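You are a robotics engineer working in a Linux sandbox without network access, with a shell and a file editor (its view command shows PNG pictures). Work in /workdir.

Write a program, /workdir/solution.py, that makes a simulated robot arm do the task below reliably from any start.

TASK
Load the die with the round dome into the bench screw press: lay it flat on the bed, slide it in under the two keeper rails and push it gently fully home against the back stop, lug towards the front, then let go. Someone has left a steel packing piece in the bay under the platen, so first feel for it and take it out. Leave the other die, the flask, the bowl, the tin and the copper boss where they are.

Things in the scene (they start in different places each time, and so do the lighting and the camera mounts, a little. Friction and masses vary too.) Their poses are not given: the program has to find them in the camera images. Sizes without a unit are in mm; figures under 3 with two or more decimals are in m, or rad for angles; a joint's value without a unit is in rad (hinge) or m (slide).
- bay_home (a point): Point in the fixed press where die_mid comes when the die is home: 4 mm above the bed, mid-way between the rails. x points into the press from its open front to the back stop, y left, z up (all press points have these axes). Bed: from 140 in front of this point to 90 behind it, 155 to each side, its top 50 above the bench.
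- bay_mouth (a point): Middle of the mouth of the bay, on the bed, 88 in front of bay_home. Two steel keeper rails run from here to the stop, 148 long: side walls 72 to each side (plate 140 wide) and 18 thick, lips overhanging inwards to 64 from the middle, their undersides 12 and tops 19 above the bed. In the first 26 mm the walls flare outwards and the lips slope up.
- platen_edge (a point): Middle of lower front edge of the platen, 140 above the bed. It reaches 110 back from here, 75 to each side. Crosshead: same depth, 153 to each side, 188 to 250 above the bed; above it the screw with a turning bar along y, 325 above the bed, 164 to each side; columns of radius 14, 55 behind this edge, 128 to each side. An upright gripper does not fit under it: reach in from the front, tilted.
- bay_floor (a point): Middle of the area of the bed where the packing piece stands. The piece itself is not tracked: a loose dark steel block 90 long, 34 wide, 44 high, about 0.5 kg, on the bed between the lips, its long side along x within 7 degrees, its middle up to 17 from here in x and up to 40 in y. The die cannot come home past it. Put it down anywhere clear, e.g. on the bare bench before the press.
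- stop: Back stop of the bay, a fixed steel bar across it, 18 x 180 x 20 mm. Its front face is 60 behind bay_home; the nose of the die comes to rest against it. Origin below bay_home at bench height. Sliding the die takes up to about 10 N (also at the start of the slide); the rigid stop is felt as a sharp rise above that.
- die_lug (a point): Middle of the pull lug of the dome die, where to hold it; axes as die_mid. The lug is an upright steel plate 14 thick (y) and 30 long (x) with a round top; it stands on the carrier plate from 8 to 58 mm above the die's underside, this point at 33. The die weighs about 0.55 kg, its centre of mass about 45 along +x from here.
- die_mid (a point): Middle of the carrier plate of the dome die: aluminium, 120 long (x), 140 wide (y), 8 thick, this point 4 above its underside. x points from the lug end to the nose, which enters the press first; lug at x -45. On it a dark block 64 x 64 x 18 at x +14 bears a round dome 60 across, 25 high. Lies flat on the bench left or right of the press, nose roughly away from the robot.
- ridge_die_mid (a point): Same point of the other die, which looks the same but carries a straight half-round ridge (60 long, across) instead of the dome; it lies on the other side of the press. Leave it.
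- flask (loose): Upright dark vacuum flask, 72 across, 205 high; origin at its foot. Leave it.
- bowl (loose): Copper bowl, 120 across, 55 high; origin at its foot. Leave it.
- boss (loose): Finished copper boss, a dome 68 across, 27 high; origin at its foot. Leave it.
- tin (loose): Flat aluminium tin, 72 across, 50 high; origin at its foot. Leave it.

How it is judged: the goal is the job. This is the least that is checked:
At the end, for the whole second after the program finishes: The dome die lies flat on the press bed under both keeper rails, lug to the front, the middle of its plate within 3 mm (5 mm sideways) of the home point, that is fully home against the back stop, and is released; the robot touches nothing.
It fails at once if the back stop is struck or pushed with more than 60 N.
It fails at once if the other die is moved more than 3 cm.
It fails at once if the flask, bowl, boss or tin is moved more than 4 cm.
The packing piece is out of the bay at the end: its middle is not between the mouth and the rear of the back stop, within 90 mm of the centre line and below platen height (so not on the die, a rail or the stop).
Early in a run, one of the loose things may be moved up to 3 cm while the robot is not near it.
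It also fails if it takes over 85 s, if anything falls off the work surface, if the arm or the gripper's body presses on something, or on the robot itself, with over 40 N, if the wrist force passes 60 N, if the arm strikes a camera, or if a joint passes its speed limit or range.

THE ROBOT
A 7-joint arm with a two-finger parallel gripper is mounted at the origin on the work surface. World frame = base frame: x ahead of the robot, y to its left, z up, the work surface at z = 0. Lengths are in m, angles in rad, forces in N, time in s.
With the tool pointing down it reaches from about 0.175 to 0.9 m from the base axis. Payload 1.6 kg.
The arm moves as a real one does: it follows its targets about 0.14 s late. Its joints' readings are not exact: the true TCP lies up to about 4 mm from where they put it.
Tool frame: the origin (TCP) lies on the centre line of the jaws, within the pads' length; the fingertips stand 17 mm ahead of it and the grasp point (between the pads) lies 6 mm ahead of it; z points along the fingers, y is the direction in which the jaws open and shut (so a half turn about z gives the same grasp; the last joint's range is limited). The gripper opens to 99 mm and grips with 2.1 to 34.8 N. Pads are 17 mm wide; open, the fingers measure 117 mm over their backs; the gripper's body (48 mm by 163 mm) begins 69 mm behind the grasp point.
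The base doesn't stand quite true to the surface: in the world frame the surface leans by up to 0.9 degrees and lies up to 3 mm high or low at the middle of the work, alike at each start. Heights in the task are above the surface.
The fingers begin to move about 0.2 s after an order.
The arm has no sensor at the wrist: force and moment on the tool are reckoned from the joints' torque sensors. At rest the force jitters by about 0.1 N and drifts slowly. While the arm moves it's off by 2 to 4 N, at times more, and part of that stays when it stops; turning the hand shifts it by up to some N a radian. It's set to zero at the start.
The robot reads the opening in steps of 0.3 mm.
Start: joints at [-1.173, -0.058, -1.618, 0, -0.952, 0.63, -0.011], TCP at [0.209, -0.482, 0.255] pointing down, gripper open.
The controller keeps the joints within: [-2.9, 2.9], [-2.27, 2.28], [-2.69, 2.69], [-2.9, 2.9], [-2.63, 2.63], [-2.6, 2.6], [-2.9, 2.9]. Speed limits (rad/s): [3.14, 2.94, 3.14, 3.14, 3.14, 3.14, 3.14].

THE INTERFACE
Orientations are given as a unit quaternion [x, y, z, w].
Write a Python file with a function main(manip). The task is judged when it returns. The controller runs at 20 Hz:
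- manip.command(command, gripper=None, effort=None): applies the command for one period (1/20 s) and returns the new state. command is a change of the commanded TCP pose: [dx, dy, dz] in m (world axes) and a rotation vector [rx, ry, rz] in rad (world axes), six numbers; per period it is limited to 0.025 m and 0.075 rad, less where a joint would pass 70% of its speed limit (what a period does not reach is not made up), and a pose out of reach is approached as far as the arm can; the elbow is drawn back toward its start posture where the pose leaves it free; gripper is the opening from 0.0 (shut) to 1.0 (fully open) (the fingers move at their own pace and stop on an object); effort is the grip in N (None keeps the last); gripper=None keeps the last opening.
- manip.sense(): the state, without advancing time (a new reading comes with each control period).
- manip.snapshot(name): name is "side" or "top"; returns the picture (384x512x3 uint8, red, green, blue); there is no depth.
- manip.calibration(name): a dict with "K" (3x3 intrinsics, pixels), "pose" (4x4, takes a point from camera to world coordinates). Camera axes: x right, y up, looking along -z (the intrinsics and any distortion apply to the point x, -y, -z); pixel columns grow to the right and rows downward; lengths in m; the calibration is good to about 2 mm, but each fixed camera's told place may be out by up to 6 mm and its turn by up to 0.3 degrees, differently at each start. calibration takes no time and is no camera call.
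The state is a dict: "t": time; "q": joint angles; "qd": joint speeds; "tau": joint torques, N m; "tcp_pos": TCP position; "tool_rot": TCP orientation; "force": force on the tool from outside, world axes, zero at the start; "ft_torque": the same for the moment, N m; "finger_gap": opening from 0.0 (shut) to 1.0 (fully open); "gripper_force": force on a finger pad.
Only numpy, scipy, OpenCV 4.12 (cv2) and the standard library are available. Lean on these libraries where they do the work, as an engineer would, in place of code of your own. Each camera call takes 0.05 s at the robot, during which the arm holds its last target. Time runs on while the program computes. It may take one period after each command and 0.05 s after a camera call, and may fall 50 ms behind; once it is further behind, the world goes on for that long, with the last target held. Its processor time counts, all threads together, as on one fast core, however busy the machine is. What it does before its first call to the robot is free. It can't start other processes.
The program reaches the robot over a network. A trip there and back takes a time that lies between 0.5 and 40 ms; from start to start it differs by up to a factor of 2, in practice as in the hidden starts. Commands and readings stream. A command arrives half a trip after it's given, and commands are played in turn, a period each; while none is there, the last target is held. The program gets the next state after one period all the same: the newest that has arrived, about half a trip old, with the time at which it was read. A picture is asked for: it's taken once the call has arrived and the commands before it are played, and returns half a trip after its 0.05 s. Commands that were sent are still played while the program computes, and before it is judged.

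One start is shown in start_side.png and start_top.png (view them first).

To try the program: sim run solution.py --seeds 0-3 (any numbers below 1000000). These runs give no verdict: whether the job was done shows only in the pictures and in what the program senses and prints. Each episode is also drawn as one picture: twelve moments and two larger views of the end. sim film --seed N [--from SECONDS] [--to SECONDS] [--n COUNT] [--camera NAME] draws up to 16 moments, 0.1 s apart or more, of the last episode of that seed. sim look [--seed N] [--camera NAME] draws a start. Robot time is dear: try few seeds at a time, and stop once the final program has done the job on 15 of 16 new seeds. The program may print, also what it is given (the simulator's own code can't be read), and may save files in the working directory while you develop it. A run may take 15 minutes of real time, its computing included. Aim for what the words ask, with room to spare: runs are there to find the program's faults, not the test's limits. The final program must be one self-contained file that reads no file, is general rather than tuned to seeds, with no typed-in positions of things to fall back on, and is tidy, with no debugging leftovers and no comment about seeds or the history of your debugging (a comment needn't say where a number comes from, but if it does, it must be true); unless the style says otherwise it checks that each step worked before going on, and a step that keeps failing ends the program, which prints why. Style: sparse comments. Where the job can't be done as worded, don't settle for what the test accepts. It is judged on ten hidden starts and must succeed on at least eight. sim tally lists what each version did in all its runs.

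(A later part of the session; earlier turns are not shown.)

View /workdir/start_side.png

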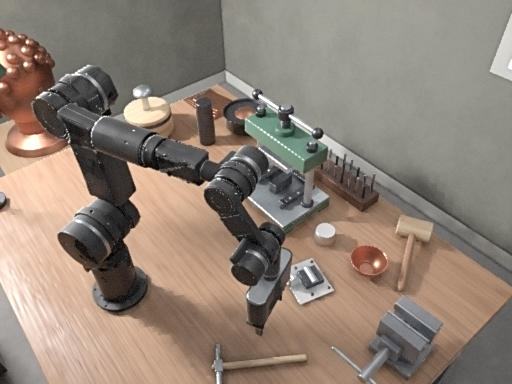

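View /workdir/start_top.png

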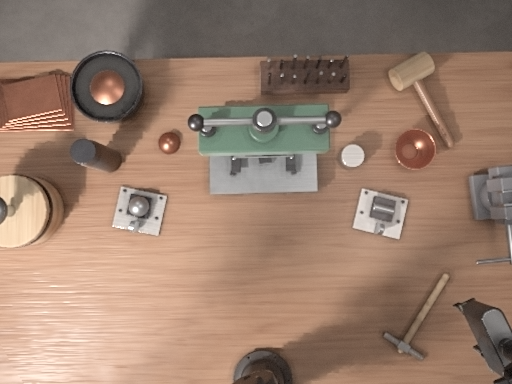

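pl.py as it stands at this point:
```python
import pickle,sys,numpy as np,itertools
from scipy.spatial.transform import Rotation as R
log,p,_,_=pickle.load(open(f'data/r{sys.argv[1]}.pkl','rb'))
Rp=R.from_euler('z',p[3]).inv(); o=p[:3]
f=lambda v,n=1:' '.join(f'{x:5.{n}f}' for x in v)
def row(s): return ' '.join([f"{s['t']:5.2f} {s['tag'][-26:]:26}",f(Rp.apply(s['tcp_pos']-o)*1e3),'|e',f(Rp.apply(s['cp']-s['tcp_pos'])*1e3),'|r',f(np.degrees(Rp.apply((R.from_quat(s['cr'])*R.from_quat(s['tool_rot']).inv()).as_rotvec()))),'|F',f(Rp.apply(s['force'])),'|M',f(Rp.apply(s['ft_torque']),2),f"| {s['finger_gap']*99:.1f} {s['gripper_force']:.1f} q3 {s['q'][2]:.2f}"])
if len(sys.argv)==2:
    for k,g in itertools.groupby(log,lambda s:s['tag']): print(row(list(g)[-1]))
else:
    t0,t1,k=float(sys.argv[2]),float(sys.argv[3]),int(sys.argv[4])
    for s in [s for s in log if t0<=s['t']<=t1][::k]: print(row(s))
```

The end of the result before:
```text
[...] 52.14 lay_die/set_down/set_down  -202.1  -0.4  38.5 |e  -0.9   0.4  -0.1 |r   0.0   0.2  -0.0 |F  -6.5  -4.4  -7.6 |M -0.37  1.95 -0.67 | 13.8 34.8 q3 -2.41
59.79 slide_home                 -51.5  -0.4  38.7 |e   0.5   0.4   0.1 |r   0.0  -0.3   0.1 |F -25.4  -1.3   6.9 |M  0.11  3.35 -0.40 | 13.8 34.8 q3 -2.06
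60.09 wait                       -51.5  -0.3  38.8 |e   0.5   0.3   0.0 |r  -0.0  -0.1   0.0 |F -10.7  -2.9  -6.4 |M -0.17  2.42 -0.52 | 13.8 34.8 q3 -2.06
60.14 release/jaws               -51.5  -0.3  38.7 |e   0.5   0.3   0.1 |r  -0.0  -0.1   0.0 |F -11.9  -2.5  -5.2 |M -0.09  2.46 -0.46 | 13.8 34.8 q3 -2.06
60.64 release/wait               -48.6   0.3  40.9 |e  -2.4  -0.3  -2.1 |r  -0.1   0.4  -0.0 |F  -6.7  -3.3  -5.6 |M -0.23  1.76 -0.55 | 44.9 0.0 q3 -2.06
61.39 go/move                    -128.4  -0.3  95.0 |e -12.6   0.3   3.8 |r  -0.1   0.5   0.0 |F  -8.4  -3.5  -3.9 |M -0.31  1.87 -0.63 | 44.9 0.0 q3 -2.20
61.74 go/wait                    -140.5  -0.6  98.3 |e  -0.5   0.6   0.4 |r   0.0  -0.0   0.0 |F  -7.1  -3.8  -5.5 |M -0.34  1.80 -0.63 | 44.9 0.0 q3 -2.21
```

```bash
cd /workdir; python3 pl.py 0 50.2 60.8 2
```

View /workdir/pics/film_21_0.png

```text
50.23 lay_die/mean_force         -202.4  -0.2  46.3 |e  -0.6   0.2  -1.1 |r  -0.0   0.2  -0.0 |F  -5.9  -3.8  -8.9 |M -0.41  2.26 -0.57 | 13.8 34.8 q3 -2.40
50.49 lay_die/set_down/set_down  -202.7  -0.3  45.9 |e  -0.3   0.3  -0.7 |r  -0.0   0.1   0.0 |F  -5.8  -3.5  -9.1 |M -0.38  2.24 -0.54 | 13.8 34.8 q3 -2.40
50.59 lay_die/set_down/set_down  -202.7  -0.3  45.9 |e  -0.3   0.3  -1.0 |r  -0.0   0.1   0.0 |F  -5.9  -3.6  -9.3 |M -0.36  2.24 -0.54 | 13.8 34.8 q3 -2.40
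50.69 lay_die/set_down/set_down  -202.7  -0.3  45.8 |e  -0.3   0.3  -1.6 |r  -0.0   0.1   0.0 |F  -5.5  -3.6  -9.3 |M -0.38  2.19 -0.54 | 13.8 34.8 q3 -2.40
50.79 lay_die/set_down/set_down  -202.7  -0.3  45.2 |e  -0.3   0.3  -1.8 |r  -0.0   0.1   0.0 |F  -6.0  -4.0  -9.4 |M -0.42  2.25 -0.57 | 13.8 34.8 q3 -2.40
50.89 lay_die/set_down/set_down  -202.9  -0.4  44.3 |e  -0.1   0.4  -1.6 |r   0.0   0.0   0.0 |F  -6.3  -3.4  -9.7 |M -0.31  2.31 -0.53 | 13.8 34.8 q3 -2.41
50.99 lay_die/set_down/set_down  -203.0  -0.5  43.5 |e  -0.0   0.5  -1.4 |r   0.0   0.0   0.0 |F  -6.1  -3.7  -9.3 |M -0.40  2.31 -0.58 | 13.8 34.8 q3 -2.41
51.09 lay_die/set_down/set_down  -202.9  -0.5  42.8 |e  -0.1   0.5  -1.5 |r   0.0   0.0   0.0 |F  -6.6  -4.1  -9.8 |M -0.44  2.37 -0.62 | 13.8 34.8 q3 -2.41
51.19 lay_die/set_down/set_down  -202.8  -0.5  42.2 |e  -0.2   0.5  -1.5 |r   0.0   0.0   0.0 |F  -7.1  -4.1  -9.4 |M -0.46  2.44 -0.64 | 13.8 34.8 q3 -2.41
51.29 lay_die/set_down/set_down  -202.8  -0.5  41.5 |e  -0.2   0.5  -1.5 |r   0.0   0.1   0.0 |F  -7.3  -3.0  -9.7 |M -0.27  2.49 -0.59 | 13.8 34.8 q3 -2.41
51.39 lay_die/set_down/set_down  -202.8  -0.5  40.8 |e  -0.2   0.5  -1.5 |r   0.0   0.1   0.0 |F  -6.8  -3.1 -10.0 |M -0.28  2.44 -0.56 | 13.8 34.8 q3 -2.41
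51.49 lay_die/set_down/set_down  -202.8  -0.5  40.1 |e  -0.2   0.5  -1.5 |r   0.0   0.1   0.0 |F  -6.7  -2.6  -9.8 |M -0.21  2.41 -0.52 | 13.8 34.8 q3 -2.41
51.59 lay_die/set_down/set_down  -202.8  -0.5  39.4 |e  -0.2   0.5  -1.6 |r   0.0   0.1   0.0 |F  -5.9  -2.7  -9.3 |M -0.25  2.27 -0.50 | 13.8 34.8 q3 -2.41
51.69 lay_die/set_down/set_down  -202.5  -0.4  38.9 |e  -0.5   0.4  -1.7 |r  -0.0   0.1   0.0 |F  -6.4  -3.4  -8.7 |M -0.26  2.18 -0.54 | 13.8 34.8 q3 -2.41
51.79 lay_die/set_down/set_down  -202.1  -0.3  38.6 |e  -0.9   0.3  -2.2 |r  -0.0   0.2   0.0 |F  -6.0  -3.9  -7.1 |M -0.35  1.94 -0.54 | 13.8 34.8 q3 -2.41
51.89 lay_die/set_down/set_down  -201.7  -0.2  38.4 |e  -1.3   0.2  -2.7 |r  -0.0   0.2   0.0 |F  -7.2  -4.0  -5.6 |M -0.38  1.88 -0.60 | 13.8 34.8 q3 -2.41
51.99 lay_die/set_down/set_down  -201.4  -0.1  38.2 |e  -1.6   0.1   0.2 |r  -0.0   0.3  -0.0 |F  -7.5  -4.7  -4.0 |M -0.46  1.71 -0.69 | 13.8 34.8 q3 -2.41
52.09 lay_die/set_down/set_down  -201.7  -0.3  38.4 |e  -1.3   0.3   0.0 |r  -0.0   0.2  -0.0 |F  -6.3  -4.0  -7.4 |M -0.30  1.83 -0.59 | 13.8 34.8 q3 -2.41
52.19 slide_home                 -202.4  -0.5  38.6 |e   0.9   0.5  -0.2 |r   0.0   0.1  -0.0 |F  -6.6  -4.3  -8.2 |M -0.27  2.00 -0.63 | 13.8 34.8 q3 -2.41
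52.29 slide_home                 -202.5  -0.4  38.7 |e   4.0   0.4  -0.3 |r   0.0   0.1  -0.0 |F  -7.3  -4.8  -8.2 |M -0.33  2.07 -0.68 | 13.8 34.8 q3 -2.41
52.39 slide_home                 -200.6  -0.1  38.7 |e   5.1   0.1  -0.4 |r   0.0   0.0  -0.0 |F  -8.0  -5.2  -8.8 |M -0.43  2.29 -0.73 | 13.8 34.8 q3 -2.41
52.49 slide_home                 -197.2  -0.0  38.7 |e   4.7   0.0  -0.5 |r   0.0   0.0  -0.0 |F  -7.1  -4.2  -6.2 |M -0.38  1.97 -0.63 | 13.8 34.8 q3 -2.40
52.59 slide_home                 -194.0  -0.1  38.7 |e   4.5   0.1  -0.5 |r   0.0   0.1  -0.0 |F  -6.9  -4.1  -6.1 |M -0.31  1.89 -0.59 | 13.8 34.8 q3 -2.39
52.69 slide_home                 -190.9  -0.2  38.7 |e   4.4   0.2  -0.5 |r   0.0   0.1  -0.0 |F  -6.8  -3.9  -6.0 |M -0.30  1.89 -0.57 | 13.8 34.8 q3 -2.39
52.79 slide_home                 -187.9  -0.3  38.7 |e   4.4   0.3  -0.5 |r   0.0   0.1  -0.0 |F  -6.8  -3.3  -6.1 |M -0.21  1.91 -0.54 | 13.8 34.8 q3 -2.38
52.89 slide_home                 -185.0  -0.3  38.7 |e   4.5   0.3  -0.5 |r   0.0   0.1  -0.0 |F  -7.2  -3.6  -4.3 |M -0.33  1.81 -0.55 | 13.8 34.8 q3 -2.37
52.99 slide_home                 -182.0  -0.3  38.7 |e   4.5   0.3  -0.5 |r   0.0   0.1   0.0 |F  -7.0  -2.7  -4.5 |M -0.20  1.81 -0.50 | 13.8 34.8 q3 -2.37
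53.09 slide_home                 -179.0  -0.3  38.7 |e   4.5   0.3  -0.5 |r   0.0   0.1   0.0 |F  -8.8  -2.6  -4.3 |M -0.18  2.04 -0.56 | 13.8 34.8 q3 -2.36
53.19 slide_home                 -176.0  -0.3  38.7 |e   4.5   0.3  -0.5 |r   0.0   0.1   0.0 |F  -7.4  -3.3  -3.3 |M -0.30  1.76 -0.52 | 13.8 34.8 q3 -2.35
53.29 slide_home                 -173.0  -0.3  38.7 |e   4.5   0.3  -0.5 |r   0.0   0.1   0.0 |F  -6.2  -3.0  -4.2 |M -0.21  1.65 -0.47 | 13.8 34.8 q3 -2.35
53.39 slide_home                 -170.0  -0.3  38.7 |e   4.5   0.3  -0.4 |r   0.0   0.1   0.0 |F  -8.3  -2.9  -4.8 |M -0.18  2.01 -0.57 | 13.8 34.8 q3 -2.34
53.49 slide_home                 -167.0  -0.4  38.7 |e   4.5   0.4  -0.4 |r   0.0   0.1   0.0 |F  -9.0  -2.9  -4.3 |M -0.21  2.05 -0.59 | 13.8 34.8 q3 -2.33
53.59 slide_home                 -164.1  -0.4  38.7 |e   4.6   0.4  -0.4 |r   0.0   0.1   0.0 |F  -8.1  -3.4  -5.5 |M -0.23  2.03 -0.59 | 13.8 34.8 q3 -2.33
53.69 slide_home                 -161.1  -0.4  38.7 |e   4.6   0.4  -0.4 |r   0.0   0.1   0.0 |F  -8.0  -5.2  -6.0 |M -0.51  2.05 -0.74 | 13.8 34.8 q3 -2.32
53.79 slide_home                 -158.1  -0.4  38.7 |e   4.6   0.4  -0.4 |r   0.0   0.0   0.0 |F  -8.9  -4.5  -5.0 |M -0.45  2.13 -0.72 | 13.8 34.8 q3 -2.31
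53.89 slide_home                 -155.1  -0.4  38.7 |e   4.6   0.4  -0.4 |r   0.0   0.0   0.0 |F  -7.7  -4.2  -4.3 |M -0.42  1.91 -0.64 | 13.8 34.8 q3 -2.31
53.99 slide_home                 -152.1  -0.4  38.7 |e   4.6   0.4  -0.4 |r   0.0   0.0   0.0 |F  -7.6  -4.2  -5.2 |M -0.39  1.95 -0.63 | 13.8 34.8 q3 -2.30
54.09 slide_home                 -149.1  -0.4  38.7 |e   4.6   0.4  -0.4 |r   0.0   0.0   0.0 |F  -6.9  -3.6  -4.3 |M -0.34  1.76 -0.55 | 13.8 34.8 q3 -2.29
54.19 slide_home                 -146.1  -0.4  38.7 |e   4.6   0.4  -0.3 |r   0.0   0.0   0.0 |F  -7.4  -3.7  -3.8 |M -0.40  1.78 -0.59 | 13.8 34.8 q3 -2.29
54.29 slide_home                 -143.1  -0.4  38.7 |e   4.6   0.4  -0.3 |r   0.0   0.0   0.0 |F  -8.1  -3.4  -4.4 |M -0.31  1.97 -0.58 | 13.8 34.8 q3 -2.28
54.39 slide_home                 -140.2  -0.4  38.7 |e   4.7   0.4  -0.3 |r   0.0   0.0   0.0 |F  -7.9  -2.3  -4.5 |M -0.15  1.92 -0.50 | 13.8 34.8 q3 -2.27
54.49 slide_home                 -137.2  -0.4  38.7 |e   4.7   0.4  -0.3 |r   0.0   0.0   0.0 |F  -7.9  -2.7  -5.2 |M -0.17  1.97 -0.52 | 13.8 34.8 q3 -2.27
54.59 slide_home                 -134.2  -0.4  38.7 |e   4.7   0.4  -0.3 |r   0.0   0.0   0.0 |F  -7.8  -3.0  -6.2 |M -0.21  2.03 -0.56 | 13.8 34.8 q3 -2.26
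54.69 slide_home                 -131.2  -0.4  38.7 |e   4.7   0.4  -0.3 |r   0.0   0.0   0.0 |F  -7.6  -3.2  -6.5 |M -0.24  2.05 -0.57 | 13.8 34.8 q3 -2.25
54.79 slide_home                 -128.2  -0.4  38.7 |e   4.7   0.4  -0.3 |r   0.0   0.0   0.0 |F  -7.8  -3.1  -6.4 |M -0.22  2.07 -0.57 | 13.8 34.8 q3 -2.25
54.89 slide_home                 -125.2  -0.4  38.7 |e   4.7   0.4  -0.3 |r   0.0   0.0   0.0 |F  -8.6  -2.3  -6.7 |M -0.09  2.22 -0.56 | 13.8 34.8 q3 -2.24
54.99 slide_home                 -122.2  -0.4  38.7 |e   4.7   0.4  -0.3 |r   0.0   0.0   0.0 |F  -9.4  -2.6  -8.1 |M -0.10  2.43 -0.62 | 13.8 34.8 q3 -2.23
55.09 slide_home                 -119.2  -0.4  38.7 |e   4.7   0.4  -0.4 |r   0.0   0.0   0.0 |F  -8.1  -3.4  -7.7 |M -0.20  2.19 -0.61 | 13.8 34.8 q3 -2.23
55.19 slide_home                 -116.1  -0.4  38.7 |e   4.6   0.4  -0.4 |r   0.0   0.0   0.0 |F  -7.5  -3.3  -7.4 |M -0.22  2.14 -0.59 | 13.8 34.8 q3 -2.22
55.29 slide_home                 -113.1  -0.4  38.7 |e   4.6   0.4  -0.4 |r   0.0   0.0   0.0 |F  -7.5  -2.2  -7.8 |M -0.03  2.12 -0.48 | 13.8 34.8 q3 -2.21
55.39 slide_home                 -110.1  -0.4  38.7 |e   4.6   0.4  -0.5 |r   0.0   0.1   0.0 |F  -7.5  -2.0  -6.8 |M -0.04  2.08 -0.47 | 13.8 34.8 q3 -2.20
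55.49 slide_home                 -107.0  -0.4  38.7 |e   4.5   0.4  -0.5 |r   0.0   0.1   0.0 |F  -7.7  -3.1  -7.0 |M -0.20  2.12 -0.56 | 13.8 34.8 q3 -2.20
55.59 slide_home                 -104.0  -0.3  38.7 |e   4.5   0.3  -0.5 |r   0.0   0.1   0.0 |F  -7.1  -3.2  -7.3 |M -0.20  2.06 -0.54 | 13.8 34.8 q3 -2.19
55.69 slide_home                 -101.0  -0.3  38.7 |e   4.5   0.3  -0.6 |r   0.0   0.1   0.0 |F  -7.8  -4.5  -6.1 |M -0.45  2.09 -0.67 | 13.8 34.8 q3 -2.18
55.79 slide_home                 -98.0  -0.3  38.7 |e   4.5   0.3  -0.6 |r   0.0   0.1  -0.0 |F  -7.9  -4.7  -6.2 |M -0.47  2.10 -0.69 | 13.8 34.8 q3 -2.18
55.89 slide_home                 -94.9  -0.3  38.7 |e   4.4   0.3  -0.6 |r   0.0   0.1  -0.0 |F  -8.0  -2.9  -6.5 |M -0.18  2.13 -0.57 | 13.8 34.8 q3 -2.17
55.99 slide_home                 -91.9  -0.3  38.7 |e   4.4   0.3  -0.6 |r   0.0   0.1  -0.0 |F  -7.8  -3.9  -5.8 |M -0.37  2.06 -0.63 | 13.8 34.8 q3 -2.16
56.09 slide_home                 -88.9  -0.3  38.7 |e   4.4   0.3  -0.6 |r   0.0   0.1  -0.0 |F  -7.5  -4.2  -6.7 |M -0.35  2.07 -0.62 | 13.8 34.8 q3 -2.16
56.19 slide_home                 -85.9  -0.3  38.7 |e   4.4   0.3  -0.7 |r  -0.0   0.1  -0.0 |F  -8.2  -4.8  -7.5 |M -0.41  2.23 -0.70 | 13.8 34.8 q3 -2.15
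56.29 slide_home                 -82.9  -0.3  38.7 |e   4.4   0.3  -0.7 |r  -0.0   0.1  -0.0 |F  -8.0  -3.7  -6.5 |M -0.28  2.07 -0.60 | 13.8 34.8 q3 -2.14
56.39 slide_home                 -79.8  -0.3  38.7 |e   4.3   0.3  -0.7 |r  -0.0   0.1  -0.0 |F  -7.5  -3.2  -5.7 |M -0.23  1.98 -0.55 | 13.8 34.8 q3 -2.13
56.49 slide_home                 -76.8  -0.3  38.7 |e   4.3   0.3  -0.7 |r  -0.0   0.1  -0.0 |F  -7.0  -4.1  -4.3 |M -0.39  1.82 -0.60 | 13.8 34.8 q3 -2.13
56.59 slide_home                 -73.8  -0.3  38.7 |e   4.3   0.3  -0.7 |r  -0.0   0.1  -0.0 |F  -7.3  -3.0  -2.9 |M -0.29  1.78 -0.51 | 13.8 34.8 q3 -2.12
56.69 slide_home                 -70.8  -0.3  38.7 |e   3.8   0.3  -0.7 |r  -0.0   0.1  -0.0 |F  -8.3  -2.8  -3.2 |M -0.22  1.92 -0.54 | 13.8 34.8 q3 -2.11
56.79 slide_home                 -68.1  -0.3  38.7 |e   3.2   0.3  -0.6 |r  -0.0   0.1  -0.0 |F  -9.0  -2.9  -3.0 |M -0.26  2.00 -0.61 | 13.8 34.8 q3 -2.11
56.89 slide_home                 -65.7  -0.3  38.7 |e   2.6   0.3  -0.6 |r  -0.0   0.1  -0.0 |F  -9.9  -4.3  -3.0 |M -0.48  2.10 -0.74 | 13.8 34.8 q3 -2.10
56.99 slide_home                 -63.9  -0.3  38.7 |e   2.1   0.3  -0.5 |r  -0.0   0.1  -0.0 |F  -8.9  -3.7  -2.8 |M -0.37  1.95 -0.64 | 13.8 34.8 q3 -2.10
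57.09 slide_home                 -62.4  -0.3  38.7 |e   1.7   0.3  -0.5 |r   0.0   0.1   0.0 |F  -9.2  -3.5  -2.8 |M -0.34  2.00 -0.64 | 13.8 34.8 q3 -2.09
57.19 slide_home                 -61.2  -0.3  38.7 |e   1.4   0.3  -0.4 |r   0.0   0.1   0.0 |F  -8.4  -3.5  -3.1 |M -0.36  1.89 -0.62 | 13.8 34.8 q3 -2.09
57.29 slide_home                 -60.2  -0.4  38.7 |e   1.2   0.4  -0.4 |r   0.0   0.1   0.0 |F  -8.4  -3.2  -3.0 |M -0.29  1.91 -0.60 | 13.8 34.8 q3 -2.09
57.39 slide_home                 -59.4  -0.4  38.7 |e   1.0   0.4  -0.3 |r   0.0   0.0   0.0 |F  -8.5  -3.1  -3.9 |M -0.24  1.94 -0.57 | 13.8 34.8 q3 -2.08
57.49 slide_home                 -58.7  -0.4  38.7 |e   0.8   0.4  -0.3 |r   0.0   0.0   0.0 |F  -7.6  -2.9  -3.8 |M -0.25  1.81 -0.54 | 13.8 34.8 q3 -2.08
57.59 slide_home                 -58.2  -0.4  38.7 |e   0.7   0.4  -0.2 |r   0.0   0.0   0.0 |F  -7.9  -3.4  -4.5 |M -0.29  1.90 -0.58 | 13.8 34.8 q3 -2.08
57.69 slide_home                 -57.8  -0.4  38.7 |e   0.7   0.4  -0.2 |r   0.0   0.0   0.0 |F  -8.1  -3.7  -4.3 |M -0.35  1.93 -0.61 | 13.8 34.8 q3 -2.08
57.79 slide_home                 -57.4  -0.4  38.7 |e   0.7   0.4  -0.2 |r   0.0   0.0   0.0 |F  -7.6  -3.7  -4.7 |M -0.33  1.88 -0.58 | 13.8 34.8 q3 -2.08
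57.89 slide_home                 -57.0  -0.4  38.7 |e   0.7   0.4  -0.2 |r   0.0   0.0   0.0 |F  -7.5  -3.3  -5.1 |M -0.30  1.91 -0.58 | 13.8 34.8 q3 -2.08
57.99 slide_home                 -56.6  -0.4  38.7 |e   0.7   0.4  -0.2 |r   0.0   0.0   0.0 |F  -7.6  -2.9  -6.1 |M -0.18  1.99 -0.54 | 13.8 34.8 q3 -2.08
58.09 slide_home                 -56.2  -0.4  38.7 |e   0.7   0.4  -0.2 |r   0.0   0.0   0.0 |F  -7.6  -2.9  -6.2 |M -0.18  2.03 -0.55 | 13.8 34.8 q3 -2.08
58.19 slide_home                 -55.8  -0.4  38.7 |e   0.7   0.4  -0.2 |r   0.0   0.0   0.0 |F  -8.3  -3.0  -6.2 |M -0.23  2.12 -0.58 | 13.8 34.8 q3 -2.07
58.29 slide_home                 -55.4  -0.4  38.7 |e   0.7   0.4  -0.2 |r   0.0   0.0   0.0 |F  -8.5  -3.5  -6.1 |M -0.32  2.11 -0.63 | 13.8 34.8 q3 -2.07
58.39 slide_home                 -55.0  -0.4  38.7 |e   0.7   0.4  -0.2 |r   0.0   0.0   0.0 |F  -7.8  -3.1  -6.4 |M -0.26  2.08 -0.58 | 13.8 34.8 q3 -2.07
58.49 slide_home                 -54.6  -0.4  38.7 |e   0.7   0.4  -0.2 |r   0.0   0.0   0.0 |F  -7.7  -2.8  -6.6 |M -0.22  2.07 -0.54 | 13.8 34.8 q3 -2.07
58.59 slide_home                 -54.2  -0.4  38.7 |e   0.6   0.4  -0.3 |r   0.0   0.0   0.0 |F  -7.5  -2.8  -7.0 |M -0.16  2.07 -0.53 | 13.8 34.8 q3 -2.07
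58.69 slide_home                 -53.7  -0.4  38.7 |e   0.6   0.4  -0.3 |r   0.0   0.0   0.0 |F  -7.9  -2.8  -7.1 |M -0.19  2.13 -0.55 | 13.8 34.8 q3 -2.07
58.79 slide_home                 -53.3  -0.4  38.7 |e   0.6   0.4  -0.3 |r   0.0   0.0   0.0 |F  -7.2  -2.4  -7.3 |M -0.09  2.08 -0.49 | 13.8 34.8 q3 -2.07
58.89 slide_home                 -52.9  -0.4  38.7 |e   0.6   0.4  -0.4 |r   0.0   0.0   0.0 |F  -7.9  -1.9  -8.1 |M -0.02  2.24 -0.50 | 13.8 34.8 q3 -2.07
58.99 slide_home                 -52.5  -0.4  38.7 |e   0.5   0.4  -0.4 |r   0.0   0.0   0.0 |F  -7.9  -2.1  -8.0 |M -0.06  2.24 -0.51 | 13.8 34.8 q3 -2.07
59.09 slide_home                 -52.0  -0.4  38.7 |e   0.5   0.4  -0.5 |r   0.0   0.1   0.0 |F  -7.6  -2.3  -8.1 |M -0.10  2.18 -0.53 | 13.8 34.8 q3 -2.06
59.19 slide_home                 -51.6  -0.4  38.7 |e   0.5   0.4  -0.5 |r   0.0   0.1   0.0 |F  -7.7  -2.6  -7.7 |M -0.15  2.19 -0.55 | 13.8 34.8 q3 -2.06
59.29 slide_home                 -51.5  -0.4  38.7 |e   0.8   0.4  -0.5 |r   0.0  -0.0   0.0 |F -14.4  -2.3  -2.2 |M -0.10  2.63 -0.54 | 13.8 34.8 q3 -2.06
59.39 slide_home                 -51.5  -0.4  38.7 |e   1.2   0.4  -0.5 |r   0.0  -0.1   0.0 |F -16.9  -1.9   0.6 |M -0.03  2.77 -0.48 | 13.8 34.8 q3 -2.06
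59.49 slide_home                 -51.5  -0.4  38.7 |e   1.6   0.4  -0.4 |r   0.0  -0.1   0.0 |F -19.5  -1.8   2.9 |M  0.01  2.93 -0.44 | 13.8 34.8 q3 -2.06
59.59 slide_home                 -51.5  -0.4  38.7 |e   2.0   0.4  -0.2 |r   0.0  -0.2   0.0 |F -21.8  -1.7   4.8 |M  0.05  3.06 -0.44 | 13.8 34.8 q3 -2.06
59.69 slide_home                 -51.5  -0.4  38.7 |e   2.4   0.4  -0.0 |r   0.0  -0.3   0.0 |F -23.4  -1.1   6.0 |M  0.11  3.20 -0.39 | 13.8 34.8 q3 -2.06
59.79 slide_home                 -51.5  -0.4  38.7 |e   0.5   0.4   0.1 |r   0.0  -0.3   0.1 |F -25.4  -1.3   6.9 |M  0.11  3.35 -0.40 | 13.8 34.8 q3 -2.06
59.89 wait                       -51.5  -0.4  38.7 |e   0.5   0.4   0.1 |r   0.0  -0.3   0.1 |F -16.7  -2.0  -2.3 |M  0.03  2.84 -0.44 | 13.8 34.8 q3 -2.06
59.99 wait                       -51.5  -0.3  38.7 |e   0.5   0.3   0.0 |r   0.0  -0.2   0.0 |F -11.0  -3.5  -5.8 |M -0.26  2.34 -0.56 | 13.8 34.8 q3 -2.06
60.09 wait                       -51.5  -0.3  38.8 |e   0.5   0.3   0.0 |r  -0.0  -0.1   0.0 |F -10.7  -2.9  -6.4 |M -0.17  2.42 -0.52 | 13.8 34.8 q3 -2.06
60.19 release/wait               -51.5  -0.3  38.7 |e   0.5   0.3   0.1 |r  -0.0  -0.1   0.0 |F -11.5  -2.3  -5.6 |M -0.08  2.45 -0.46 | 13.8 34.8 q3 -2.06
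60.29 release/wait               -51.5  -0.3  38.7 |e   0.5   0.3   0.1 |r  -0.0  -0.1   0.0 |F -11.7  -2.5  -5.4 |M -0.11  2.46 -0.48 | 13.8 34.8 q3 -2.06
60.39 release/wait               -48.9   0.3  40.4 |e  -2.1  -0.3  -1.7 |r  -0.1   0.4  -0.0 |F  -7.0  -2.3  -5.7 |M -0.09  1.91 -0.54 | 24.8 0.0 q3 -2.06
60.49 release/wait               -48.6   0.3  40.9 |e  -2.4  -0.3  -2.1 |r  -0.1   0.4  -0.0 |F  -6.7  -2.7  -5.7 |M -0.17  1.77 -0.54 | 41.9 0.0 q3 -2.06
60.59 release/wait               -48.6   0.3  40.9 |e  -2.4  -0.3  -2.1 |r  -0.1   0.4  -0.0 |F  -6.8  -3.2  -5.8 |M -0.21  1.75 -0.55 | 44.6 0.0 q3 -2.06
60.69 go/move                    -48.6   0.3  40.9 |e  -3.4  -0.3  -1.5 |r  -0.1   0.4  -0.0 |F  -6.8  -3.2  -5.5 |M -0.23  1.77 -0.56 | 44.9 0.0 q3 -2.06
60.79 go/move                    -49.2   0.1  40.9 |e -10.3  -0.1   3.6 |r  -0.1   0.4  -0.0 |F  -5.6  -3.2  -5.9 |M -0.26  1.65 -0.55 | 44.9 0.0 q3 -2.06
```

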